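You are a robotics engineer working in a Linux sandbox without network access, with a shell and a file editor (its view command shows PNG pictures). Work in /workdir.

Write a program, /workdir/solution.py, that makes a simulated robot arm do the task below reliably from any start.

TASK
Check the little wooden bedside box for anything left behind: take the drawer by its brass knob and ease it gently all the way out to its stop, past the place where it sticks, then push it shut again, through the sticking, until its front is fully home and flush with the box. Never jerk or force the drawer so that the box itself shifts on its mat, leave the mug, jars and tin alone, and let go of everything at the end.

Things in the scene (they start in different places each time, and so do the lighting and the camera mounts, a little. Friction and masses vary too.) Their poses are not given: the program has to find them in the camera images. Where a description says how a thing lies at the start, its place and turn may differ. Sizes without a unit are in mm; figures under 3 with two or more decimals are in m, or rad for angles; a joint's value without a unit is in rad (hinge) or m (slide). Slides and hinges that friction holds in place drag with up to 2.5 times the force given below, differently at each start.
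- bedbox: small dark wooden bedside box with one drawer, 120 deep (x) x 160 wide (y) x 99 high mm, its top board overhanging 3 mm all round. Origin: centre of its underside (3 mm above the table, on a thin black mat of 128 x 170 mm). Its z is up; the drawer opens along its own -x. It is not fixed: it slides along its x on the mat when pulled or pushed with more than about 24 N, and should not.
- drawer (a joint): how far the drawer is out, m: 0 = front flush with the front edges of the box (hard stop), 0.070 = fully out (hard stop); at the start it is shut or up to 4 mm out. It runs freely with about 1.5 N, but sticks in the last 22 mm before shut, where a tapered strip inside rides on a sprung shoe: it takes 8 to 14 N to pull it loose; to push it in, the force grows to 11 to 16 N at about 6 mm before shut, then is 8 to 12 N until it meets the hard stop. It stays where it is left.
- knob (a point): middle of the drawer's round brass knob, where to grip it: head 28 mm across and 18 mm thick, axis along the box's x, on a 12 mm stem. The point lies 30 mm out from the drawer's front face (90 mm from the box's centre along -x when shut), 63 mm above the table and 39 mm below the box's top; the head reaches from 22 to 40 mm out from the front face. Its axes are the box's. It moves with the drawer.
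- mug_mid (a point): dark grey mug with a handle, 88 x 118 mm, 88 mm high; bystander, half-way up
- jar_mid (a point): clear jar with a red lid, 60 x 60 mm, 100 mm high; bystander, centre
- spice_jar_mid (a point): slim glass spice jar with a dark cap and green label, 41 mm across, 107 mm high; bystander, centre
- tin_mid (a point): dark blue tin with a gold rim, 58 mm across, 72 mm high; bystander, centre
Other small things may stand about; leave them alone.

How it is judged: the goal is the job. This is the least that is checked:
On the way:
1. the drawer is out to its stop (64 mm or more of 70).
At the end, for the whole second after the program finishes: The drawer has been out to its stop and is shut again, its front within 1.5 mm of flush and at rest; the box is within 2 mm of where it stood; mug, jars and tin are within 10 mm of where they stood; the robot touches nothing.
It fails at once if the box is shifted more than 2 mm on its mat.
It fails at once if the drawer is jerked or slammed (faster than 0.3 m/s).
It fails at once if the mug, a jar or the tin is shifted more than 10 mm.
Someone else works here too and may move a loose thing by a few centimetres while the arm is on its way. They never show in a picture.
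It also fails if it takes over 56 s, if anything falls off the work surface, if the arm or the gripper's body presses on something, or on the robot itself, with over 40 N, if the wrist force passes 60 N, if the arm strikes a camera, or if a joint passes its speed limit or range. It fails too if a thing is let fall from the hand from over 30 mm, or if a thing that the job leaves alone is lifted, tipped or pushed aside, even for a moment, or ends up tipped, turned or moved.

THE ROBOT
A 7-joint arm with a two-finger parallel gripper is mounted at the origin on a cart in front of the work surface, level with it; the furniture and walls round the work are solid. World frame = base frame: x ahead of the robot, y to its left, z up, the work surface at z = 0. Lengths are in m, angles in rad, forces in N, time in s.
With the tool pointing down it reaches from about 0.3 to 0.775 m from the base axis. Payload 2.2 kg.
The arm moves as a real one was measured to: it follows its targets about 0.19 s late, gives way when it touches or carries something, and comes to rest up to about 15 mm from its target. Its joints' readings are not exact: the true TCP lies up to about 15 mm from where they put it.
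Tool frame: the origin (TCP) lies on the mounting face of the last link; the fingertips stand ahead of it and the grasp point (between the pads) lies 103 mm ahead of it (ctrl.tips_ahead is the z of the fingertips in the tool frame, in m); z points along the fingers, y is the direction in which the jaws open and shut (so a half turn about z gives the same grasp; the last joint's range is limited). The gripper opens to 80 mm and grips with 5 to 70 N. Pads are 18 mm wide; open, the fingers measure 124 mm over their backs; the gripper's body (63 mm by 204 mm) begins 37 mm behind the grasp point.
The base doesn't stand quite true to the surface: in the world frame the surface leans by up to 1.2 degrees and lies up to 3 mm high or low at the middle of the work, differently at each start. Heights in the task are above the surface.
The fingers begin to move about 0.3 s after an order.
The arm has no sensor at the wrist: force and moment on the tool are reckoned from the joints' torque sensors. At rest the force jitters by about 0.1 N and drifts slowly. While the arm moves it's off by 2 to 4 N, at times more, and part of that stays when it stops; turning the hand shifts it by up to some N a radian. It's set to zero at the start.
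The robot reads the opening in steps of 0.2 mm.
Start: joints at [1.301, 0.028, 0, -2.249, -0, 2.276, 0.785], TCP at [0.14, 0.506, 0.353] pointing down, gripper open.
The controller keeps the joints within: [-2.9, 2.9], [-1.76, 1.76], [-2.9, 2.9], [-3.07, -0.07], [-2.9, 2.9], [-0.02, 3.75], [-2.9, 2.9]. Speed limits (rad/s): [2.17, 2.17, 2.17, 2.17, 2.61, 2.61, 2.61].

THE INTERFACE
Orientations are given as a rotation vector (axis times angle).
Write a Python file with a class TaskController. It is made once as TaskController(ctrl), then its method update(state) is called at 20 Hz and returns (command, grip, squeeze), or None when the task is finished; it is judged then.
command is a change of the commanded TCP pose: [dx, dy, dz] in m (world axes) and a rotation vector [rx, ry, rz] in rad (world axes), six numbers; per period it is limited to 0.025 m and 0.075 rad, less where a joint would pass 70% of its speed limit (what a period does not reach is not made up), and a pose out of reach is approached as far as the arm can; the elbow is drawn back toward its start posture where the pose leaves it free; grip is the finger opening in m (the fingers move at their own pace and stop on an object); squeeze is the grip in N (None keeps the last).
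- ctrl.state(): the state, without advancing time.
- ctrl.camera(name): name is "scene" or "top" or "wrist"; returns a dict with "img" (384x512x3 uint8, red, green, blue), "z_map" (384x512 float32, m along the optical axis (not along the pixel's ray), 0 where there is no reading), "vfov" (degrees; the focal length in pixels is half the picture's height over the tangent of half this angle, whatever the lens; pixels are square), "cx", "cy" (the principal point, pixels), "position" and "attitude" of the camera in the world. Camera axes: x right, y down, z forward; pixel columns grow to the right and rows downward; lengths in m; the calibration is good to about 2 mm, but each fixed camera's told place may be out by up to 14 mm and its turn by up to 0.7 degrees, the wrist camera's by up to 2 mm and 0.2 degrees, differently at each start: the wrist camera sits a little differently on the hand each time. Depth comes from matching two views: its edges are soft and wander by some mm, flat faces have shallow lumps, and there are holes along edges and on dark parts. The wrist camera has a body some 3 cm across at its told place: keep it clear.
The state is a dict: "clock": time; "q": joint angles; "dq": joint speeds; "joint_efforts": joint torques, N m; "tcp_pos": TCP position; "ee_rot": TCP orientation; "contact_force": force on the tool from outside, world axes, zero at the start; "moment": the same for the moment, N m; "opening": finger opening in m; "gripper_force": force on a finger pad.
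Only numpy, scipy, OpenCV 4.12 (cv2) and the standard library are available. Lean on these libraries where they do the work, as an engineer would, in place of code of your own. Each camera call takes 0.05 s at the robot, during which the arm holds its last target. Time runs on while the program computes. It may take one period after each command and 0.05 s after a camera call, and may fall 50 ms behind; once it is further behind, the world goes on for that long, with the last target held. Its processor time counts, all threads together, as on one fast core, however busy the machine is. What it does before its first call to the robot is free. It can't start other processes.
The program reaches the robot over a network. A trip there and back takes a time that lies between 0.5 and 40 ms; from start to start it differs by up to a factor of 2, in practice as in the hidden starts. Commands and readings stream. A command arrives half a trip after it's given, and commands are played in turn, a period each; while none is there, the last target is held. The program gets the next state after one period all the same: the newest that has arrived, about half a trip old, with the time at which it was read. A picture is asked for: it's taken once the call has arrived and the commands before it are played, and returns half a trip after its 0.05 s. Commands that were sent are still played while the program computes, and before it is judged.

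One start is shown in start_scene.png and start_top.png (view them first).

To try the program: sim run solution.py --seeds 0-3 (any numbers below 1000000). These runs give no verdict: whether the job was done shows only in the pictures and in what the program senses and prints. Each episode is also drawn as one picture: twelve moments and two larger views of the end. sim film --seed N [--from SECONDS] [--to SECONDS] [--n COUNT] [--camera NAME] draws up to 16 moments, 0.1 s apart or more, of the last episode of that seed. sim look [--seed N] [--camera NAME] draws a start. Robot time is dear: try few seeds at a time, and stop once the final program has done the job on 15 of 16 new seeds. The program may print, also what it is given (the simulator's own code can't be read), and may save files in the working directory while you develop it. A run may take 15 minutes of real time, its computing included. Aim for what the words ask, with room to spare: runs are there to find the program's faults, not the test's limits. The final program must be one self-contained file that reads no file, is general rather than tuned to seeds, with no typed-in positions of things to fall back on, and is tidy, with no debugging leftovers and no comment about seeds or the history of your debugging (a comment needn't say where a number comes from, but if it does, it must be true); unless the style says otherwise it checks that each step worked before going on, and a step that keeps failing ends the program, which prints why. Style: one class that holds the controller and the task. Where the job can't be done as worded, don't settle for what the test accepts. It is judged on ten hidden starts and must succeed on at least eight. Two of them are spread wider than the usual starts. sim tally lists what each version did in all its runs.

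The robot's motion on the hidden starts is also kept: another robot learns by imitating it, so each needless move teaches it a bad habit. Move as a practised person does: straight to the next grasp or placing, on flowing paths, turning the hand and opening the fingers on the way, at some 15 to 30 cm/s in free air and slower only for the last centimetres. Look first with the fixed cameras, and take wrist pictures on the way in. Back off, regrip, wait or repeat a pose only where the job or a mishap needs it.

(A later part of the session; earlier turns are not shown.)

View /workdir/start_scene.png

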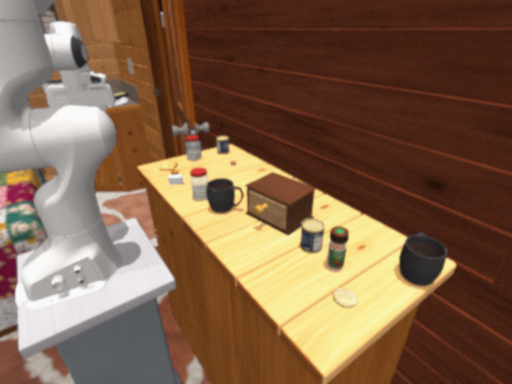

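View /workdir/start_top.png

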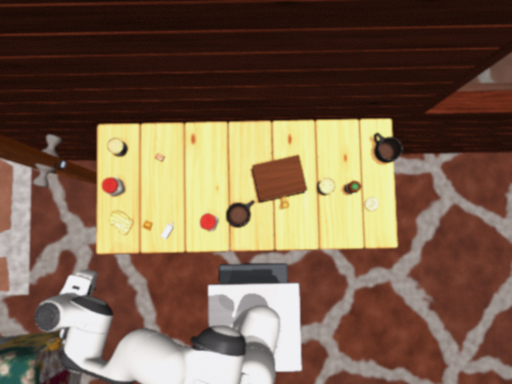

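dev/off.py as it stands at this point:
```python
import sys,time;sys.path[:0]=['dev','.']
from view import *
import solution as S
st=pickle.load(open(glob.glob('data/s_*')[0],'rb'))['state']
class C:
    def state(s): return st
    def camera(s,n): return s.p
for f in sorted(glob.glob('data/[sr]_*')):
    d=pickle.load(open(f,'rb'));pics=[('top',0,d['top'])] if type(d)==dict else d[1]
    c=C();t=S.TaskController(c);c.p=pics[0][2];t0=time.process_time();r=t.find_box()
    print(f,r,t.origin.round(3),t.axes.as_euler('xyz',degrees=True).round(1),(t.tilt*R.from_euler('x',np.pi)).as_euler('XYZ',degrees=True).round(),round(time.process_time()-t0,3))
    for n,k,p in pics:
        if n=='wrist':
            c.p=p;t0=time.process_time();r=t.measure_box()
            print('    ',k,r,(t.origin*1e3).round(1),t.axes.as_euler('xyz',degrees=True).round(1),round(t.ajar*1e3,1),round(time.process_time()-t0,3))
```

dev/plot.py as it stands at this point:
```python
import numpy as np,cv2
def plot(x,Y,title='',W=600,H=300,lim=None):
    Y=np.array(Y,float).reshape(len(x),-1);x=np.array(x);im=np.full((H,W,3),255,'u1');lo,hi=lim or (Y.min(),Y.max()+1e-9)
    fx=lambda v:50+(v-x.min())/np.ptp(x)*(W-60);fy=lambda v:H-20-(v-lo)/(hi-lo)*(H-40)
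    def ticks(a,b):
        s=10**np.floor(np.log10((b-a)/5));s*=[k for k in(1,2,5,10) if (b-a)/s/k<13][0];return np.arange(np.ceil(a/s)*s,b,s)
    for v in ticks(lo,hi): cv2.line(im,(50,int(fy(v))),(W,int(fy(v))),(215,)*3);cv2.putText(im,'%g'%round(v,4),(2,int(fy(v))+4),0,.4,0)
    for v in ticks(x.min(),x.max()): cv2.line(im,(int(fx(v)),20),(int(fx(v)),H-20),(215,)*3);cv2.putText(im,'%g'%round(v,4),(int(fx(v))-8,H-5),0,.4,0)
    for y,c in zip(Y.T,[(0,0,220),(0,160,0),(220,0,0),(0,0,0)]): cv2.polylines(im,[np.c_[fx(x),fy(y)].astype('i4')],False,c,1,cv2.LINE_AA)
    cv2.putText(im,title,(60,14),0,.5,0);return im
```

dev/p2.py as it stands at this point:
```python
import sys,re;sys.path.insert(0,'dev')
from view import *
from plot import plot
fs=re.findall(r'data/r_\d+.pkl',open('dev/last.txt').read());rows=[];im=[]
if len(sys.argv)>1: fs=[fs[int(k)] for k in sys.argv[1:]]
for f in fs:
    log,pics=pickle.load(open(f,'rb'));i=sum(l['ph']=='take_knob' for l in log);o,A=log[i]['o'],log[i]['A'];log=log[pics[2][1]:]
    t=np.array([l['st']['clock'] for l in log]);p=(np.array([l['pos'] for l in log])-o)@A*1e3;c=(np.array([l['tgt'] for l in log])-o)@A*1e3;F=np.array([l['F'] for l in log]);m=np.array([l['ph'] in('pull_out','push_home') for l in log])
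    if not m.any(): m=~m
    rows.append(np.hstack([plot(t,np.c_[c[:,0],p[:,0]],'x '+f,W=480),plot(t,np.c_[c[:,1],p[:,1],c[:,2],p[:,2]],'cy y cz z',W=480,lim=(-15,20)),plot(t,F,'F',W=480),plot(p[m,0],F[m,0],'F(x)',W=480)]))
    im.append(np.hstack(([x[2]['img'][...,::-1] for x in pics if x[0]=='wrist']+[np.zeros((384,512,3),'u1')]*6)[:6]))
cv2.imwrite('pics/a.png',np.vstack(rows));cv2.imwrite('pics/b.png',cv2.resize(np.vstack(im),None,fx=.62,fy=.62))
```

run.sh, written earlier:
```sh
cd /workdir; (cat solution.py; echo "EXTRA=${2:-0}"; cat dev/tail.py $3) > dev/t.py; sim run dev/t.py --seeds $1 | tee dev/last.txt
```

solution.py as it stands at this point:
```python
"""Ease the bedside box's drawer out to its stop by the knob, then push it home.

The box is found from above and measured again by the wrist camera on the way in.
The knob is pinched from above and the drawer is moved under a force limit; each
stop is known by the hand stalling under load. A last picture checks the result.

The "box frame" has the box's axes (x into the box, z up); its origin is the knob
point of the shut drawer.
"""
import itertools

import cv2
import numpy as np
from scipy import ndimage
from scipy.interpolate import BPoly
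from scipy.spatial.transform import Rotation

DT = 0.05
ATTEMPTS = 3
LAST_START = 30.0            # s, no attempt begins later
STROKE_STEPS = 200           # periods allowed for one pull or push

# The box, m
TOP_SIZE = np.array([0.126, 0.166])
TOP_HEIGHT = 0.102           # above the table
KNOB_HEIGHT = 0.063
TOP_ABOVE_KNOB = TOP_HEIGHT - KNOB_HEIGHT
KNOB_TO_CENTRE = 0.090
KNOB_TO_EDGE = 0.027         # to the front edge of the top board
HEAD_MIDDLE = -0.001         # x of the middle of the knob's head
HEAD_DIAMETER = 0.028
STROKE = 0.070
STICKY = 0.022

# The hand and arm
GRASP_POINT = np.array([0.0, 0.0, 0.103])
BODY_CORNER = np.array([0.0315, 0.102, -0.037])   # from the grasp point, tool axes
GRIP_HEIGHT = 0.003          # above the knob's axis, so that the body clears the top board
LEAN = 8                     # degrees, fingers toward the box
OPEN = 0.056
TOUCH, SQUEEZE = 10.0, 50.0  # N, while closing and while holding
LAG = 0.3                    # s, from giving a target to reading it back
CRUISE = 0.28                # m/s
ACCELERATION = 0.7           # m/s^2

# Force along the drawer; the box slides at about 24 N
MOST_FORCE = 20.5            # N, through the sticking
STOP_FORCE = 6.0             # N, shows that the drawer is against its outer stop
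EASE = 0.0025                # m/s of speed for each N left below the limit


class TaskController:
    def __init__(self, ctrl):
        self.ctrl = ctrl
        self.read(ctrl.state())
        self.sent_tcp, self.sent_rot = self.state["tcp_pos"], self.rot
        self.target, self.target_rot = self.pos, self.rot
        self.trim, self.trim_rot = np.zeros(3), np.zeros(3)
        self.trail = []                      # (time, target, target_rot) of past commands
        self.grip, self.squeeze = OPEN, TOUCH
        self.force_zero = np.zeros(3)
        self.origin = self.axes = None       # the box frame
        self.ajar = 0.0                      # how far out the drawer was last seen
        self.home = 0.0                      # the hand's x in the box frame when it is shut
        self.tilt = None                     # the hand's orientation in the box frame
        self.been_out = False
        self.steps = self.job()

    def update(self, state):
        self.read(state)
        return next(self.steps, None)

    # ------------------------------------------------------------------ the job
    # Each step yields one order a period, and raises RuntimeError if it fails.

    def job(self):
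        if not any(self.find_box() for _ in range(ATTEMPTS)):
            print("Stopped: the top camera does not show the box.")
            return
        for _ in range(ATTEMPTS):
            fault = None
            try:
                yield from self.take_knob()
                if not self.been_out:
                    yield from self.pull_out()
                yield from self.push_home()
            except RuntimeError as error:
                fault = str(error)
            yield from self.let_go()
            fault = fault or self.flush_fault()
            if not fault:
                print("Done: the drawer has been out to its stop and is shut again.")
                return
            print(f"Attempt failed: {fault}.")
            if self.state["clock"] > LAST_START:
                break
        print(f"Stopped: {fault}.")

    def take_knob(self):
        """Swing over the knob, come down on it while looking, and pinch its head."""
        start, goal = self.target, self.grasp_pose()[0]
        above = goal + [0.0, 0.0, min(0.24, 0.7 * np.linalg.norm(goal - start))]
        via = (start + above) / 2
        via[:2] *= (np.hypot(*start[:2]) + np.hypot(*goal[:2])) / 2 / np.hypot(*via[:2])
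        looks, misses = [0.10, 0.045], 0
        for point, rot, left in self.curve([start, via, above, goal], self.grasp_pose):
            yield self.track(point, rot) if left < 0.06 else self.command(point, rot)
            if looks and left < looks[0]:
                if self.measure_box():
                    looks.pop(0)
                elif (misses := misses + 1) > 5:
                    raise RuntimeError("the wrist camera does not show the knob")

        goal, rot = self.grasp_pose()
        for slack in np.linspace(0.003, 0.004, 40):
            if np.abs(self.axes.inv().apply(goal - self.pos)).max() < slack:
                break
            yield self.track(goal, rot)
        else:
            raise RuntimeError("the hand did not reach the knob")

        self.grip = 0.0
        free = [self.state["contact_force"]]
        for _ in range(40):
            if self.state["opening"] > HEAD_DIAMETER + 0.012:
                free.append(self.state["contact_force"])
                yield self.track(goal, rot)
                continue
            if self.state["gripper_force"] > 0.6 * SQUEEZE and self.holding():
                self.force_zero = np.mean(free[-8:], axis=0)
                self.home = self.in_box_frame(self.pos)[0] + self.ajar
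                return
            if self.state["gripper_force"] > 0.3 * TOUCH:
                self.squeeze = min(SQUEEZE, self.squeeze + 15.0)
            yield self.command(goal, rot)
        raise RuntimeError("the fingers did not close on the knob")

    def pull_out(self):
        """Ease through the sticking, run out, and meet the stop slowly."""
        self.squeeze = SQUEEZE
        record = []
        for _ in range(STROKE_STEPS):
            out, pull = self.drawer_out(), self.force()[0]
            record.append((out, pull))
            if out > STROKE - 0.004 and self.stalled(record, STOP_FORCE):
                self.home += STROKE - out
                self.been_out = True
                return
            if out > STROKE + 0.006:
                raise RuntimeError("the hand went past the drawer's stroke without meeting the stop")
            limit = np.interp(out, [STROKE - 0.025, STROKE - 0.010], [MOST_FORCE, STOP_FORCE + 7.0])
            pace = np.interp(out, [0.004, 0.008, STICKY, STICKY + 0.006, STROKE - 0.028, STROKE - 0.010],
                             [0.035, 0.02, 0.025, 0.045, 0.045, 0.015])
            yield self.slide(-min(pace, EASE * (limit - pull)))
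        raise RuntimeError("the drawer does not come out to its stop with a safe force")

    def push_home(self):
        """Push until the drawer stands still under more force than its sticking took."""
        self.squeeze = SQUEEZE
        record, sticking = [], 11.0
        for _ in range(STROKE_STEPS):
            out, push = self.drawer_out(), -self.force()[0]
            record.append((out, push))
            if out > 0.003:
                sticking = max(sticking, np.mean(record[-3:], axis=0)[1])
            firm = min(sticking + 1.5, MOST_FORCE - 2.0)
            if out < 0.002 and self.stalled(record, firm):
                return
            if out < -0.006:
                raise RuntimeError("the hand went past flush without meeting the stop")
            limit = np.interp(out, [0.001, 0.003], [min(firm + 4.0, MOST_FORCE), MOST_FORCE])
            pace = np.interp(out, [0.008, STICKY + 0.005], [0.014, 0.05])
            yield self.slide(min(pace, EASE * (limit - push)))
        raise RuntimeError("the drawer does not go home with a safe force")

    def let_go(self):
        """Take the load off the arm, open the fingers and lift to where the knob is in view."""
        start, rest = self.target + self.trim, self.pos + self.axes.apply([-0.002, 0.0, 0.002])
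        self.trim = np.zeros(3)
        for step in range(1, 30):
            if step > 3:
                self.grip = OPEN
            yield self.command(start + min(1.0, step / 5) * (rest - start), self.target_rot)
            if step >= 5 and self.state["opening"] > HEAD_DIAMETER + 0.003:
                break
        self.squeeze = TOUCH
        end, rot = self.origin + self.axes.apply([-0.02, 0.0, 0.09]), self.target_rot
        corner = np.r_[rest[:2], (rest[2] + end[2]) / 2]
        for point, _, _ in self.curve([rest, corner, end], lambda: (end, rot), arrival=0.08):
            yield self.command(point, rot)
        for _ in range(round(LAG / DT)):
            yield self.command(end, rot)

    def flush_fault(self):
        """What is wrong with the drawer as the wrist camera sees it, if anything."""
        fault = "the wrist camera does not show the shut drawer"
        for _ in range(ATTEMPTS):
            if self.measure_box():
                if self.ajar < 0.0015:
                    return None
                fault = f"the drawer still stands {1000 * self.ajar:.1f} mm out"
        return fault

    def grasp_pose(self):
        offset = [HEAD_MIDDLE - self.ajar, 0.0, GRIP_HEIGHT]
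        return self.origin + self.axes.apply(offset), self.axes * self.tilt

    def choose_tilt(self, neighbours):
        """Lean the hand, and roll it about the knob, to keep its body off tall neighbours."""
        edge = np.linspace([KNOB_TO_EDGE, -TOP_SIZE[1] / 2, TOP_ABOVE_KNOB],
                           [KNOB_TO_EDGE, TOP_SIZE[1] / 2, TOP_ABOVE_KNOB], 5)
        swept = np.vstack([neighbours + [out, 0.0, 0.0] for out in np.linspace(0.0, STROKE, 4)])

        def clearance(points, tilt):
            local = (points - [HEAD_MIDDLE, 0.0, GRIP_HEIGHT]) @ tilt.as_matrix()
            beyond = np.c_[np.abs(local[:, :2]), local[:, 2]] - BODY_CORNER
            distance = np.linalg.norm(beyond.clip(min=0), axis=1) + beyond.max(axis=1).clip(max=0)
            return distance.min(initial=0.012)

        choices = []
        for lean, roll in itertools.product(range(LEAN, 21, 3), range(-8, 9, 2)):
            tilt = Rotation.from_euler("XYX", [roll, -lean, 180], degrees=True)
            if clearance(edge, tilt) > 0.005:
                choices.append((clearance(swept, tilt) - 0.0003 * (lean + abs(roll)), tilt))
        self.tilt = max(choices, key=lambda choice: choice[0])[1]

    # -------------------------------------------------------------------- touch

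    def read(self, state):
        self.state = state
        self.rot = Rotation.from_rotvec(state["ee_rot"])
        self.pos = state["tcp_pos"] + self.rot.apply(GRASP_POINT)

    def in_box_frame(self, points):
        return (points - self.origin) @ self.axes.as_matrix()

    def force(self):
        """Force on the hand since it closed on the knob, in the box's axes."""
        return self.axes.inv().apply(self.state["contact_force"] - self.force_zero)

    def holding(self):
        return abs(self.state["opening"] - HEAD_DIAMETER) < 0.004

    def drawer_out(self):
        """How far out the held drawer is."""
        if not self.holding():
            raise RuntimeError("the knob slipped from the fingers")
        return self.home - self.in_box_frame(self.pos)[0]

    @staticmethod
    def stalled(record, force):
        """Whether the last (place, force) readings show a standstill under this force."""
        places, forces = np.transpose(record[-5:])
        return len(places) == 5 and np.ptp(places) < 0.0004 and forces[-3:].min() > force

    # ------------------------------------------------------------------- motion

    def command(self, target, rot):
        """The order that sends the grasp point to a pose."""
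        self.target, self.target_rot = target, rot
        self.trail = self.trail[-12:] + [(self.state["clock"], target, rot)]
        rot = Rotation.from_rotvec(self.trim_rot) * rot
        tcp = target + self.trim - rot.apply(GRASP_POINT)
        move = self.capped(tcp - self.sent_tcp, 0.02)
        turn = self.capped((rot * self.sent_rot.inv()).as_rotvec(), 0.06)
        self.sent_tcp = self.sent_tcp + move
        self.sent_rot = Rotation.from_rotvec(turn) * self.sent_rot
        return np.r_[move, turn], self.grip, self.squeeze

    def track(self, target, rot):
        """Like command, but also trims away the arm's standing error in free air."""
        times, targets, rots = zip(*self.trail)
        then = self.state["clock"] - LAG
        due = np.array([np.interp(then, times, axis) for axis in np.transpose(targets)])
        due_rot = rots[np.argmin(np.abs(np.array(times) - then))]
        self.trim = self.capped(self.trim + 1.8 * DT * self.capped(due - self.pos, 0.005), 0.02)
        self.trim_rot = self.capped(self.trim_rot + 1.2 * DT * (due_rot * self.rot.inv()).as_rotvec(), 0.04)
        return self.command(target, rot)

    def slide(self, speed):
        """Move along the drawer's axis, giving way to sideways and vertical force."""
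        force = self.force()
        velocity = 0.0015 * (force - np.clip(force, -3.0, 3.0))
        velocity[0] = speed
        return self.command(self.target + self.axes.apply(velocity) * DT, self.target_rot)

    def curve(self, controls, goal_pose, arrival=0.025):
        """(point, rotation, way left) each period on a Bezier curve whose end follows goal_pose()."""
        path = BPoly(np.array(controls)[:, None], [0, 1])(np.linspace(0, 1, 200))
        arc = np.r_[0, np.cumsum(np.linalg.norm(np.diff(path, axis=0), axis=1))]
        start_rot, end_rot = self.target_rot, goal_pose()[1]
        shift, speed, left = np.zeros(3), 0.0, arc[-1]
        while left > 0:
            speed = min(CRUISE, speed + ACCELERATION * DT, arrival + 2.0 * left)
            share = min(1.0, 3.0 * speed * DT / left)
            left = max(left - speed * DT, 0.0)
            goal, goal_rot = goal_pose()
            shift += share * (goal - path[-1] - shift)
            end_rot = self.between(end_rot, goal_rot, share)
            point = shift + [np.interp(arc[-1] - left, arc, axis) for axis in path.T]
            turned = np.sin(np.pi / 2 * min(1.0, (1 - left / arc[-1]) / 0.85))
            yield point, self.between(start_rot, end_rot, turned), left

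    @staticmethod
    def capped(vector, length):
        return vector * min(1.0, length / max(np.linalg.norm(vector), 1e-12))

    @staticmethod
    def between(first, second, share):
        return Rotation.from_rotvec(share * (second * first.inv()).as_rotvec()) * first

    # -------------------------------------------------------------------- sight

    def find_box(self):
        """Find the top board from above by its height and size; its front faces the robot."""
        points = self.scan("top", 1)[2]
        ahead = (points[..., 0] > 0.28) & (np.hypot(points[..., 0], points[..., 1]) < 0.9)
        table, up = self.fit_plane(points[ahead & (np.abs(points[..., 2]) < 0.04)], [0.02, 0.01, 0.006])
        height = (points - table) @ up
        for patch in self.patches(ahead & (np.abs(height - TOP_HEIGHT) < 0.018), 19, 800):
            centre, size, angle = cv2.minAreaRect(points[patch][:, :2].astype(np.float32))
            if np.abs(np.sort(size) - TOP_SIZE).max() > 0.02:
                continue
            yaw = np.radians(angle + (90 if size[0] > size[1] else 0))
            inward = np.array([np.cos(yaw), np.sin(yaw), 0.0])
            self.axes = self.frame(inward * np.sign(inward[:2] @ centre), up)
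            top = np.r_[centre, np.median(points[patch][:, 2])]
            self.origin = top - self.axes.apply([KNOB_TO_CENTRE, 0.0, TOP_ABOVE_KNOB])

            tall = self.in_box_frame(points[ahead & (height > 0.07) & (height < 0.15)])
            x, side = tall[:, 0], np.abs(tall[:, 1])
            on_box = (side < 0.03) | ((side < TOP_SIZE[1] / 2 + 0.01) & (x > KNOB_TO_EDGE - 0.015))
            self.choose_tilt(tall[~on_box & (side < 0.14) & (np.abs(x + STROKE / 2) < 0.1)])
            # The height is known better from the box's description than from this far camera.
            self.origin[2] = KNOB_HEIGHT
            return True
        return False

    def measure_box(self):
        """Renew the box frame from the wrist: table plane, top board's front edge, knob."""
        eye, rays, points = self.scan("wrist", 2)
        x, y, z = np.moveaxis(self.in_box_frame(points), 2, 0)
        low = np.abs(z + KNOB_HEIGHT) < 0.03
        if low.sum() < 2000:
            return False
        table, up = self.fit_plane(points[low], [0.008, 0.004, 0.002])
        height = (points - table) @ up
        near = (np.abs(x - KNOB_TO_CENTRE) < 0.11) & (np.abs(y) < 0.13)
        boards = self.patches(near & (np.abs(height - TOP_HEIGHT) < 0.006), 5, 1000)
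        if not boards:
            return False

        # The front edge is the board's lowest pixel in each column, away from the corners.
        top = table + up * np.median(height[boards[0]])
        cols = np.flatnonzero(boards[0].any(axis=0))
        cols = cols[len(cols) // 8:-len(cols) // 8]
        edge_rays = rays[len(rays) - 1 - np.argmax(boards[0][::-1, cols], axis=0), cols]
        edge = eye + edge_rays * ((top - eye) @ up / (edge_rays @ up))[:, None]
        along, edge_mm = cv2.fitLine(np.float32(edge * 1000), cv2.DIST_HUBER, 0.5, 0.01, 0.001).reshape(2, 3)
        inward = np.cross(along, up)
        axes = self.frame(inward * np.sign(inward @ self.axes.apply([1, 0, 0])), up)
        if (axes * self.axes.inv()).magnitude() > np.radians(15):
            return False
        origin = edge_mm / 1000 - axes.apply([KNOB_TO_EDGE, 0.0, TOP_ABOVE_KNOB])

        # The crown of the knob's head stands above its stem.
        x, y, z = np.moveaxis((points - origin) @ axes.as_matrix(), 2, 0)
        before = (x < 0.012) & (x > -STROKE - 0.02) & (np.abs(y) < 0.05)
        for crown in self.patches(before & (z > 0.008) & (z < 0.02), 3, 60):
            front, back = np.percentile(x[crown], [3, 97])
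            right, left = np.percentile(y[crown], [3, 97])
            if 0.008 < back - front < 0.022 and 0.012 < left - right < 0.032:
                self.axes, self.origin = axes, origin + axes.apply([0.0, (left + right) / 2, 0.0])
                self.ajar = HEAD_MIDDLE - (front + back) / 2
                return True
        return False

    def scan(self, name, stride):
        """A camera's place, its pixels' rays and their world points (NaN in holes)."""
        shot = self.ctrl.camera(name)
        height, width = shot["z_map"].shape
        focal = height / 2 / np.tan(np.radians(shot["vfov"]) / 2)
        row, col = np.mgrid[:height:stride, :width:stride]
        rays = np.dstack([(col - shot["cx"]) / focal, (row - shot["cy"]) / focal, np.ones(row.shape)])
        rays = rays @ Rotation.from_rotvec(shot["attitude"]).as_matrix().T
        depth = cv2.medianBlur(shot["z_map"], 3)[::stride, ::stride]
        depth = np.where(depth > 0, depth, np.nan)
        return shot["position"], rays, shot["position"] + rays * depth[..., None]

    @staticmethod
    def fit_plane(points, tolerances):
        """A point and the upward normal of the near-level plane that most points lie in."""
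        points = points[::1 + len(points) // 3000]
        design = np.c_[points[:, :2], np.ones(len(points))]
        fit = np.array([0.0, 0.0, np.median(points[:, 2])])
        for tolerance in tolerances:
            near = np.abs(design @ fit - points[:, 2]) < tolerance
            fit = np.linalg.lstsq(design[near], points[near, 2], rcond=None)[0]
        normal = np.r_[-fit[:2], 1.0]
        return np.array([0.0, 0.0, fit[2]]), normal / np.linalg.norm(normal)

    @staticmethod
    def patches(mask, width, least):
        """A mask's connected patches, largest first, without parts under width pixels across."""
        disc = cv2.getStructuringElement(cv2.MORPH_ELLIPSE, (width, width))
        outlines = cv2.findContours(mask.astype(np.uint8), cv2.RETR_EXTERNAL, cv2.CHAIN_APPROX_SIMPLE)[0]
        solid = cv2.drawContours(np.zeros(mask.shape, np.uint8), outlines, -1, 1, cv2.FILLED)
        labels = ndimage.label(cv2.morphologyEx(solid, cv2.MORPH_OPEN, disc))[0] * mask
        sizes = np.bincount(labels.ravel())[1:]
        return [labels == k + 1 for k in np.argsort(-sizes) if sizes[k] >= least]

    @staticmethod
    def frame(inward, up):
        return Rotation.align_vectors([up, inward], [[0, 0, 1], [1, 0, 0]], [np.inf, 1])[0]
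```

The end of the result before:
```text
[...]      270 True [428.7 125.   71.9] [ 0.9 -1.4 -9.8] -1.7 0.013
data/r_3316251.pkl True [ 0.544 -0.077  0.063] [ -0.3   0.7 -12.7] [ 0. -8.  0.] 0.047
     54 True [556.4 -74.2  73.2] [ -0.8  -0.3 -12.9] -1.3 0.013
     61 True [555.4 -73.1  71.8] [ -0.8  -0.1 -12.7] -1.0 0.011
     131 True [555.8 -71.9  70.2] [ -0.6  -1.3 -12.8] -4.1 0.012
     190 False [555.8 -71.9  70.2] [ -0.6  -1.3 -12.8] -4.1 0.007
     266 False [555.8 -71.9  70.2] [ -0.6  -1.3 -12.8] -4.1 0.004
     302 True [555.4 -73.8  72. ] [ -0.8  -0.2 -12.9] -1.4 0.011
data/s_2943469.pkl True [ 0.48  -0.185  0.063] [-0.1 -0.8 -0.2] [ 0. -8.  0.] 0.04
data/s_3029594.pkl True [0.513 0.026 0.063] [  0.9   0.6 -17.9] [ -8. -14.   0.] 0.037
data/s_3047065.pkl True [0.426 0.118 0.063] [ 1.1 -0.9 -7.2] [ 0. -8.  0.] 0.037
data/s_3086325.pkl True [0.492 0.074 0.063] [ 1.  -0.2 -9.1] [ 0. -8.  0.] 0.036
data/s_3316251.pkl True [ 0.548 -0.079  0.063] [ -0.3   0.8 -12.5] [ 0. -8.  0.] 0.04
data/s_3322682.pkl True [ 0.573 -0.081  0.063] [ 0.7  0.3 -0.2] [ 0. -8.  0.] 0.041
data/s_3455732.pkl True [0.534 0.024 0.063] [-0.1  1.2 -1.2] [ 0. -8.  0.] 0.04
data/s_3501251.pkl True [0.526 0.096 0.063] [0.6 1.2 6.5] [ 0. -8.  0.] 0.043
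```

```bash
cd /workdir; python3 - <<'E'
s=open('solution.py').read()
a=s.index("            centre, size, angle = cv2.minAreaRect");b=s.index("            top = np.r_[centre")
s=s[:a]+'''            centre = points[patch][:, :2].mean(axis=0)
            variances, directions = np.linalg.eigh(np.cov(points[patch][:, :2].T))
            if np.abs(np.sqrt(12 * variances) - TOP_SIZE).max() > 0.02:
                continue
            inward = directions[:, 0] * np.sign(directions[:, 0] @ centre)
            self.axes = self.frame(np.r_[inward, 0.0], up)
'''+s[b:]
open('solution.py','w').write(s)
E
OMP_NUM_THREADS=1 python3 dev/off.py | grep data
cat > dev/prof.py <<'E'
exec(open('dev/off.py').read().split('for f in')[0])
from plot import plot
rows=[]
for f in sorted(glob.glob('data/r_*')):
    pics=pickle.load(open(f,'rb'))[1];c=C();t=S.TaskController(c);c.p=pics[0][2];t.find_box();w=[p for n,k,p in pics if n=='wrist'];r=[]
    for p in (w[1],w[-1]):
        c.p=p;t.measure_box();P=t.in_box_frame(cloud(p))*1e3;m=(abs(P[...,1])<2)&(abs(P[...,0]-10)<28)&(P[...,2]>-5)&(P[...,2]<45)
        im=np.full((400,600,3),255,'u1')
        for x in(-10,8,27):cv2.line(im,(int(200+x*10),0),(int(200+x*10),400),(255,0,0))
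        for z in(14,39):cv2.line(im,(0,int(350-z*8)),(600,int(350-z*8)),(255,0,0))
        for q,col in zip(P[m],p['img'][m]):cv2.circle(im,(int(200+q[0]*10),int(350-q[2]*8)),2,col[::-1].tolist(),-1)
        r.append(im)
        # colour edge of the board, on the board's plane
        xs=np.arange(20,34,.1);ys=np.r_[-45:-15,15:45];G=np.stack(np.broadcast_arrays(xs[:,None],ys[None],39.),-1)/1e3
        Q=R.from_rotvec(p['attitude']).inv().apply(t.axes.apply(G.reshape(-1,3))+t.origin-p['position']).reshape(G.shape);fo=192/np.tan(np.radians(p['vfov'])/2)
        g=cv2.remap(p['img'][...,1].astype('f4'),(Q[...,0]/Q[...,2]*fo+p['cx']).astype('f4'),(Q[...,1]/Q[...,2]*fo+p['cy']).astype('f4'),1).mean(1)
        print(f,'colour edge x',xs[np.argmin(np.diff(g))].round(1),'ajar',round(t.ajar*1e3,1))
    rows.append(np.hstack(r))
cv2.imwrite('pics/c.png',np.vstack(rows))
E
python3 dev/prof.py
```

View /workdir/pics/c.png

```text
data/r_3029594.pkl True [0.518 0.045 0.063] [  0.8   0.8 -31.9] [ 0. -8.  0.] 0.053
data/r_3047065.pkl True [0.424 0.117 0.063] [ 1.1 -0.9 -7.9] [ 0. -8.  0.] 0.044
data/r_3316251.pkl True [ 0.542 -0.082  0.063] [-0.2  0.7 -8.7] [ 0. -8.  0.] 0.042
data/s_2943469.pkl True [ 0.478 -0.176  0.063] [-0.  -0.8 -5.2] [ 0. -8.  0.] 0.032
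data/s_3029594.pkl True [0.515 0.036 0.063] [  0.8   0.7 -25.2] [ -2. -11.  -0.] 0.033
data/s_3047065.pkl True [0.424 0.111 0.063] [ 1.  -1.  -3.9] [ 0. -8.  0.] 0.041
data/s_3086325.pkl True [0.489 0.073 0.063] [ 1.  -0.2 -8.4] [ 0. -8.  0.] 0.039
data/s_3316251.pkl True [ 0.547 -0.076  0.063] [ -0.3   0.8 -14.1] [ 0. -8.  0.] 0.033
data/s_3322682.pkl True [ 0.57  -0.074  0.063] [ 0.7  0.4 -3.6] [ 0. -8.  0.] 0.028
data/s_3455732.pkl True [0.533 0.023 0.063] [-0.1  1.2  0.4] [ 0. -8.  0.] 0.028
data/s_3501251.pkl True [0.523 0.104 0.063] [0.5 1.2 0.8] [ 0. -8.  0.] 0.028
data/r_3029594.pkl colour edge x 26.5 ajar -0.8
data/r_3029594.pkl colour edge x 21.3 ajar -1.8
data/r_3047065.pkl colour edge x 26.4 ajar -1.0
data/r_3047065.pkl colour edge x 26.3 ajar -1.7
data/r_3316251.pkl colour edge x 26.3 ajar -1.2
data/r_3316251.pkl colour edge x 26.3 ajar -1.4
```

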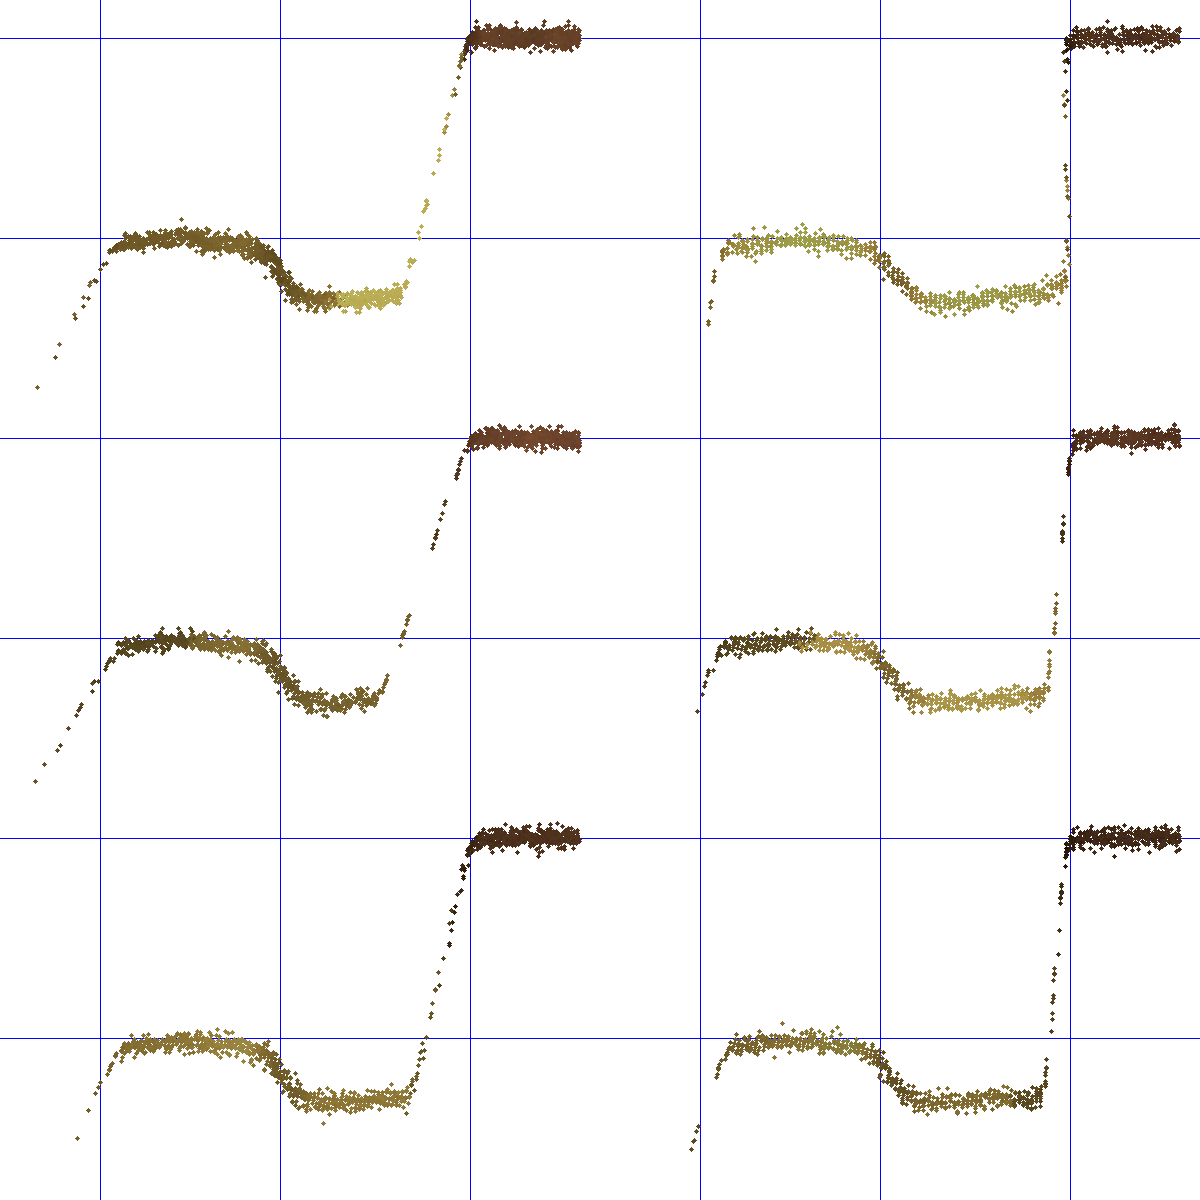

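```bash
cd /workdir; python3 - <<'E'
s=open('solution.py').read()
a=s.index("        for patch in self.patches(ahead");b=s.index("            top = np.r_[centre")
s=s[:a]+'''        level = ahead & (np.abs(height - TOP_HEIGHT) < 0.015)
        # The wider disc parts the board from a jar that stands close beside it.
        for patch in itertools.chain.from_iterable(self.patches(level, width, 800) for width in (7, 19)):
            centre, size, angle = cv2.minAreaRect(points[patch][:, :2].astype(np.float32))
            if np.abs(np.sort(size) - TOP_SIZE).max() > 0.02:
                continue
            yaw = np.radians(angle + (90 if size[0] > size[1] else 0))
            inward = np.array([np.cos(yaw), np.sin(yaw), 0.0])
            self.axes = self.frame(inward * np.sign(inward[:2] @ centre), up)
'''+s[b:]
s=s.replace("(z > 0.008) & (z < 0.02), 3, 60","(z > 0.0105) & (z < 0.02), 3, 50").replace("0.012 < left - right","0.010 < left - right")
open('solution.py','w').write(s)
E
OMP_NUM_THREADS=1 python3 dev/off.py | grep -v False; bash dev/run.sh 2-5; python3 dev/p2.py
```

View /workdir/pics/a.png

```text
data/r_3029594.pkl True [0.517 0.038 0.063] [  0.8   0.7 -25.9] [ -2. -11.  -0.] 0.058
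     47 True [527.9  34.8  69.9] [  0.7  -0.9 -24.1] -0.5 0.014
     54 True [526.9  34.5  68. ] [  0.5  -0.8 -24.1] -0.3 0.011
     166 True [527.8  34.1  69.8] [  0.7  -0.9 -24.1] -0.9 0.01
data/r_3047065.pkl True [0.427 0.123 0.063] [  1.1  -0.8 -10.7] [ 0. -8.  0.] 0.038
     38 True [431.  123.9  72.7] [  0.8  -1.6 -10.2] -0.6 0.012
     46 True [428.7 125.3  71.3] [  0.9  -1.4 -10. ] -0.4 0.013
     270 True [428.7 125.1  71.9] [ 0.9 -1.4 -9.8] -1.0 0.012
data/r_3316251.pkl True [ 0.545 -0.072  0.063] [ -0.3   0.7 -14.7] [ 0. -8.  0.] 0.033
     54 True [556.4 -74.4  73.2] [ -0.8  -0.3 -12.9] -1.0 0.012
     61 True [555.4 -73.1  71.8] [ -0.8  -0.1 -12.7] -0.6 0.011
     131 True [555.8 -72.   70.2] [ -0.6  -1.3 -12.8] -4.6 0.01
     302 True [555.3 -74.1  72. ] [ -0.8  -0.2 -12.9] -1.1 0.011
data/s_2943469.pkl True [ 0.481 -0.187  0.063] [-0.1 -0.8  1.4] [ 0. -8.  0.] 0.035
data/s_3029594.pkl True [0.517 0.037 0.063] [  0.8   0.8 -27.3] [ -2. -11.  -0.] 0.035
data/s_3047065.pkl True [0.427 0.12  0.063] [ 1.1 -0.9 -9. ] [ 0. -8.  0.] 0.03
data/s_3086325.pkl True [0.491 0.076 0.063] [ 1.  -0.2 -9.6] [ 0. -8.  0.] 0.029
data/s_3316251.pkl True [ 0.548 -0.076  0.063] [ -0.3   0.8 -14.2] [ 0. -8.  0.] 0.033
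data/s_3322682.pkl True [ 0.572 -0.077  0.063] [ 0.7  0.3 -0.9] [ 0. -8.  0.] 0.04
data/s_3455732.pkl True [0.535 0.023 0.063] [-0.1  1.2 -1.7] [ 0. -8.  0.] 0.035
data/s_3501251.pkl True [0.526 0.114 0.063] [ 0.4  1.3 -4.3] [ 0. -8.  0.] 0.036
seed 2: ran (14.11 s)
  peaks (forces smoothed over 0.04 s; joint_speed as a share of its limit): {'wrist_N': 18.58, 'joint_speed': 0.28}
  printed:
    take_knob t=0.00 pos [-414.1  370.8  180.4] F [0. 0. 0.] open 80.6 tilt [ 0.1  1.3 83.9] [0.49  0.076 0.063]
      look t=2.32 True [490.3  66.7  70. ] [ 0.2 -1.4 -8.4] ajar 0.8 hand [-33.  50. 138.]
      look t=2.69 True [489.   68.9  68.6] [ 0.3 -1.3 -8.5] ajar 0.9 hand [-10.  11.  76.]
    pull_out  t=4.47 pos [-0.3  2.4  3.7] F [-1.3  0.6  5.6] open 26.7 tilt [ 0.3 -7.9 -0.1] 
    push_home t=7.62 pos [-69.4   4.5   4.4] F [ 7.   3.7 -7.2] open 26.5 tilt [ 0.5 -8.9  0.2] 
    let_go    t=10.97 pos [1.9 2.2 3.7] F [-13.8  -1.6   9. ] open 26.5 tilt [ 0.2 -8.   0.1] 
      look t=12.57 True [488.9  68.7  68.7] [ 0.3 -1.2 -8.4] ajar -1.0 hand [-12.   1.  87.]
    Done: the drawer has been out to its stop and is shut again.
    end       t=12.57 pos [-12.2   1.2  87.2] F [-0.   0.2 -2.4] open 56.1 tilt [ 1.  -9.2  0.4] 
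    data/r_3086325.pkl
seed 3: ran (15.02 s)
  peaks (forces smoothed over 0.04 s; joint_speed as a share of its limit): {'wrist_N': 15.32, 'joint_speed': 0.44}
  printed:
    take_knob t=0.00 pos [-302.9  712.6  192.5] F [0. 0. 0.] open 80.6 tilt [ 0.9  0.3 71.4] [ 0.484 -0.19   0.063]
      look t=3.11 True [ 489.7 -176.6   67.3] [-0.8 -1.6  1.4] ajar 2.8 hand [-18.  50. 130.]
      look t=3.48 True [ 489.4 -175.2   66.3] [-0.7 -1.5  1.4] ajar 2.9 hand [-11.   8.  75.]
    pull_out  t=5.18 pos [-0.9  1.9  3.8] F [1.1 2.  0.1] open 26.7 tilt [ 0.3 -8.3  0.6] 
    push_home t=8.43 pos [-67.4   3.1   3.6] F [11.4  0.5 -6.1] open 26.5 tilt [ 0.4 -9.   0.4] 
    let_go    t=11.98 pos [2.7 1.8 3.8] F [-12.7   2.4   3.5] open 26.5 tilt [ 0.4 -7.5  0.5] 
      look t=13.53 True [ 489.5 -176.1   66.5] [-0.7 -1.6  1.4] ajar -0.8 hand [-12.  -0.  88.]
    Done: the drawer has been out to its stop and is shut again.
    end       t=13.53 pos [-12.   -0.3  87.6] F [ 2.4  0.5 -1.2] open 56.1 tilt [-0.6 -9.3  0.2] 
    data/r_2943469.pkl
seed 4: ran (14.36 s)
  peaks (forces smoothed over 0.04 s; joint_speed as a share of its limit): {'wrist_N': 13.43, 'joint_speed': 0.28}
  printed:
    take_knob t=0.00 pos [-404.   480.7  178.4] F [0. 0. 0.] open 80.6 tilt [-1.1 -0.2 74.9] [0.537 0.022 0.063]
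      look t=2.56 True [560.3  14.8  71.6] [-1.1 -0.3  2.4] ajar 0.9 hand [-53.  55. 132.]
      look t=2.92 True [559.5  15.7  70.2] [-1.1 -0.1  2.6] ajar 1.3 hand [-26.  12.  76.]
    pull_out  t=4.69 pos [-0.6  2.   4.2] F [-4.2  0.5  5.1] open 26.7 tilt [ 0.5 -8.   0.2] 
    push_home t=7.79 pos [-68.3   4.    4.5] F [ 8.5  2.9 -3.3] open 26.5 tilt [ 0.4 -9.3  0.3] 
    let_go    t=11.29 pos [2.3 1.7 4.2] F [-13.5   2.2   4.4] open 26.5 tilt [ 0.4 -7.4  0.3] 
      look t=12.84 True [559.8  14.9  70.2] [-1.1 -0.2  2.5] ajar -1.2 hand [-12.   1.  88.]
    Done: the drawer has been out to its stop and is shut again.
    end       t=12.84 pos [-11.9   1.2  87.8] F [ 0.5 -0.9 -0.5] open 56.1 tilt [ 0.6 -9.6  0.7] 
    data/r_3455732.pkl
seed 5: ran (14.35 s)
  peaks (forces smoothed over 0.04 s; joint_speed as a share of its limit): {'wrist_N': 17.65, 'joint_speed': 0.31}
  printed:
    take_knob t=0.00 pos [-545.6  258.8  175.2] F [0. 0. 0.] open 80.6 tilt [ -0.5   1.2 100.5] [0.517 0.038 0.063]
      look t=2.46 True [528.4  33.7  70.3] [  0.7  -1.  -24. ] ajar -0.1 hand [-56.  34. 136.]
      look t=2.88 True [527.1  35.4  68.5] [  0.7  -0.8 -23.7] ajar -0.1 hand [-17.   1.  71.]
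    pull_out  t=4.59 pos [0.5 2.3 4.3] F [2.4 0.9 0.2] open 26.5 tilt [ -1.9 -11.1   0.5] 
    push_home t=7.84 pos [-70.1   4.4   5. ] F [ 8.3  2.6 -6. ] open 26.3 tilt [ -1.6 -11.7   0.7] 
    let_go    t=11.29 pos [1.7 2.2 4.3] F [-13.6  -0.5  10. ] open 26.3 tilt [ -1.7 -10.6   0.6] 
      look t=12.84 True [527.4  35.2  68.7] [  0.7  -0.8 -23.9] ajar -1.3 hand [-13.   2.  87.]
    Done: the drawer has been out to its stop and is shut again.
    end       t=12.84 pos [-13.1   2.4  87.1] F [-1.2  1.4  0.3] open 56.1 tilt [ -0.6 -11.8   1.1] 
    data/r_3029594.pkl
seed 2 drawn, picture: /workdir/pics/film_18_2.png
seed 3 drawn, picture: /workdir/pics/film_18_3.png
seed 4 drawn, picture: /workdir/pics/film_18_4.png
seed 5 drawn, picture: /workdir/pics/film_18_5.png
4 run
```

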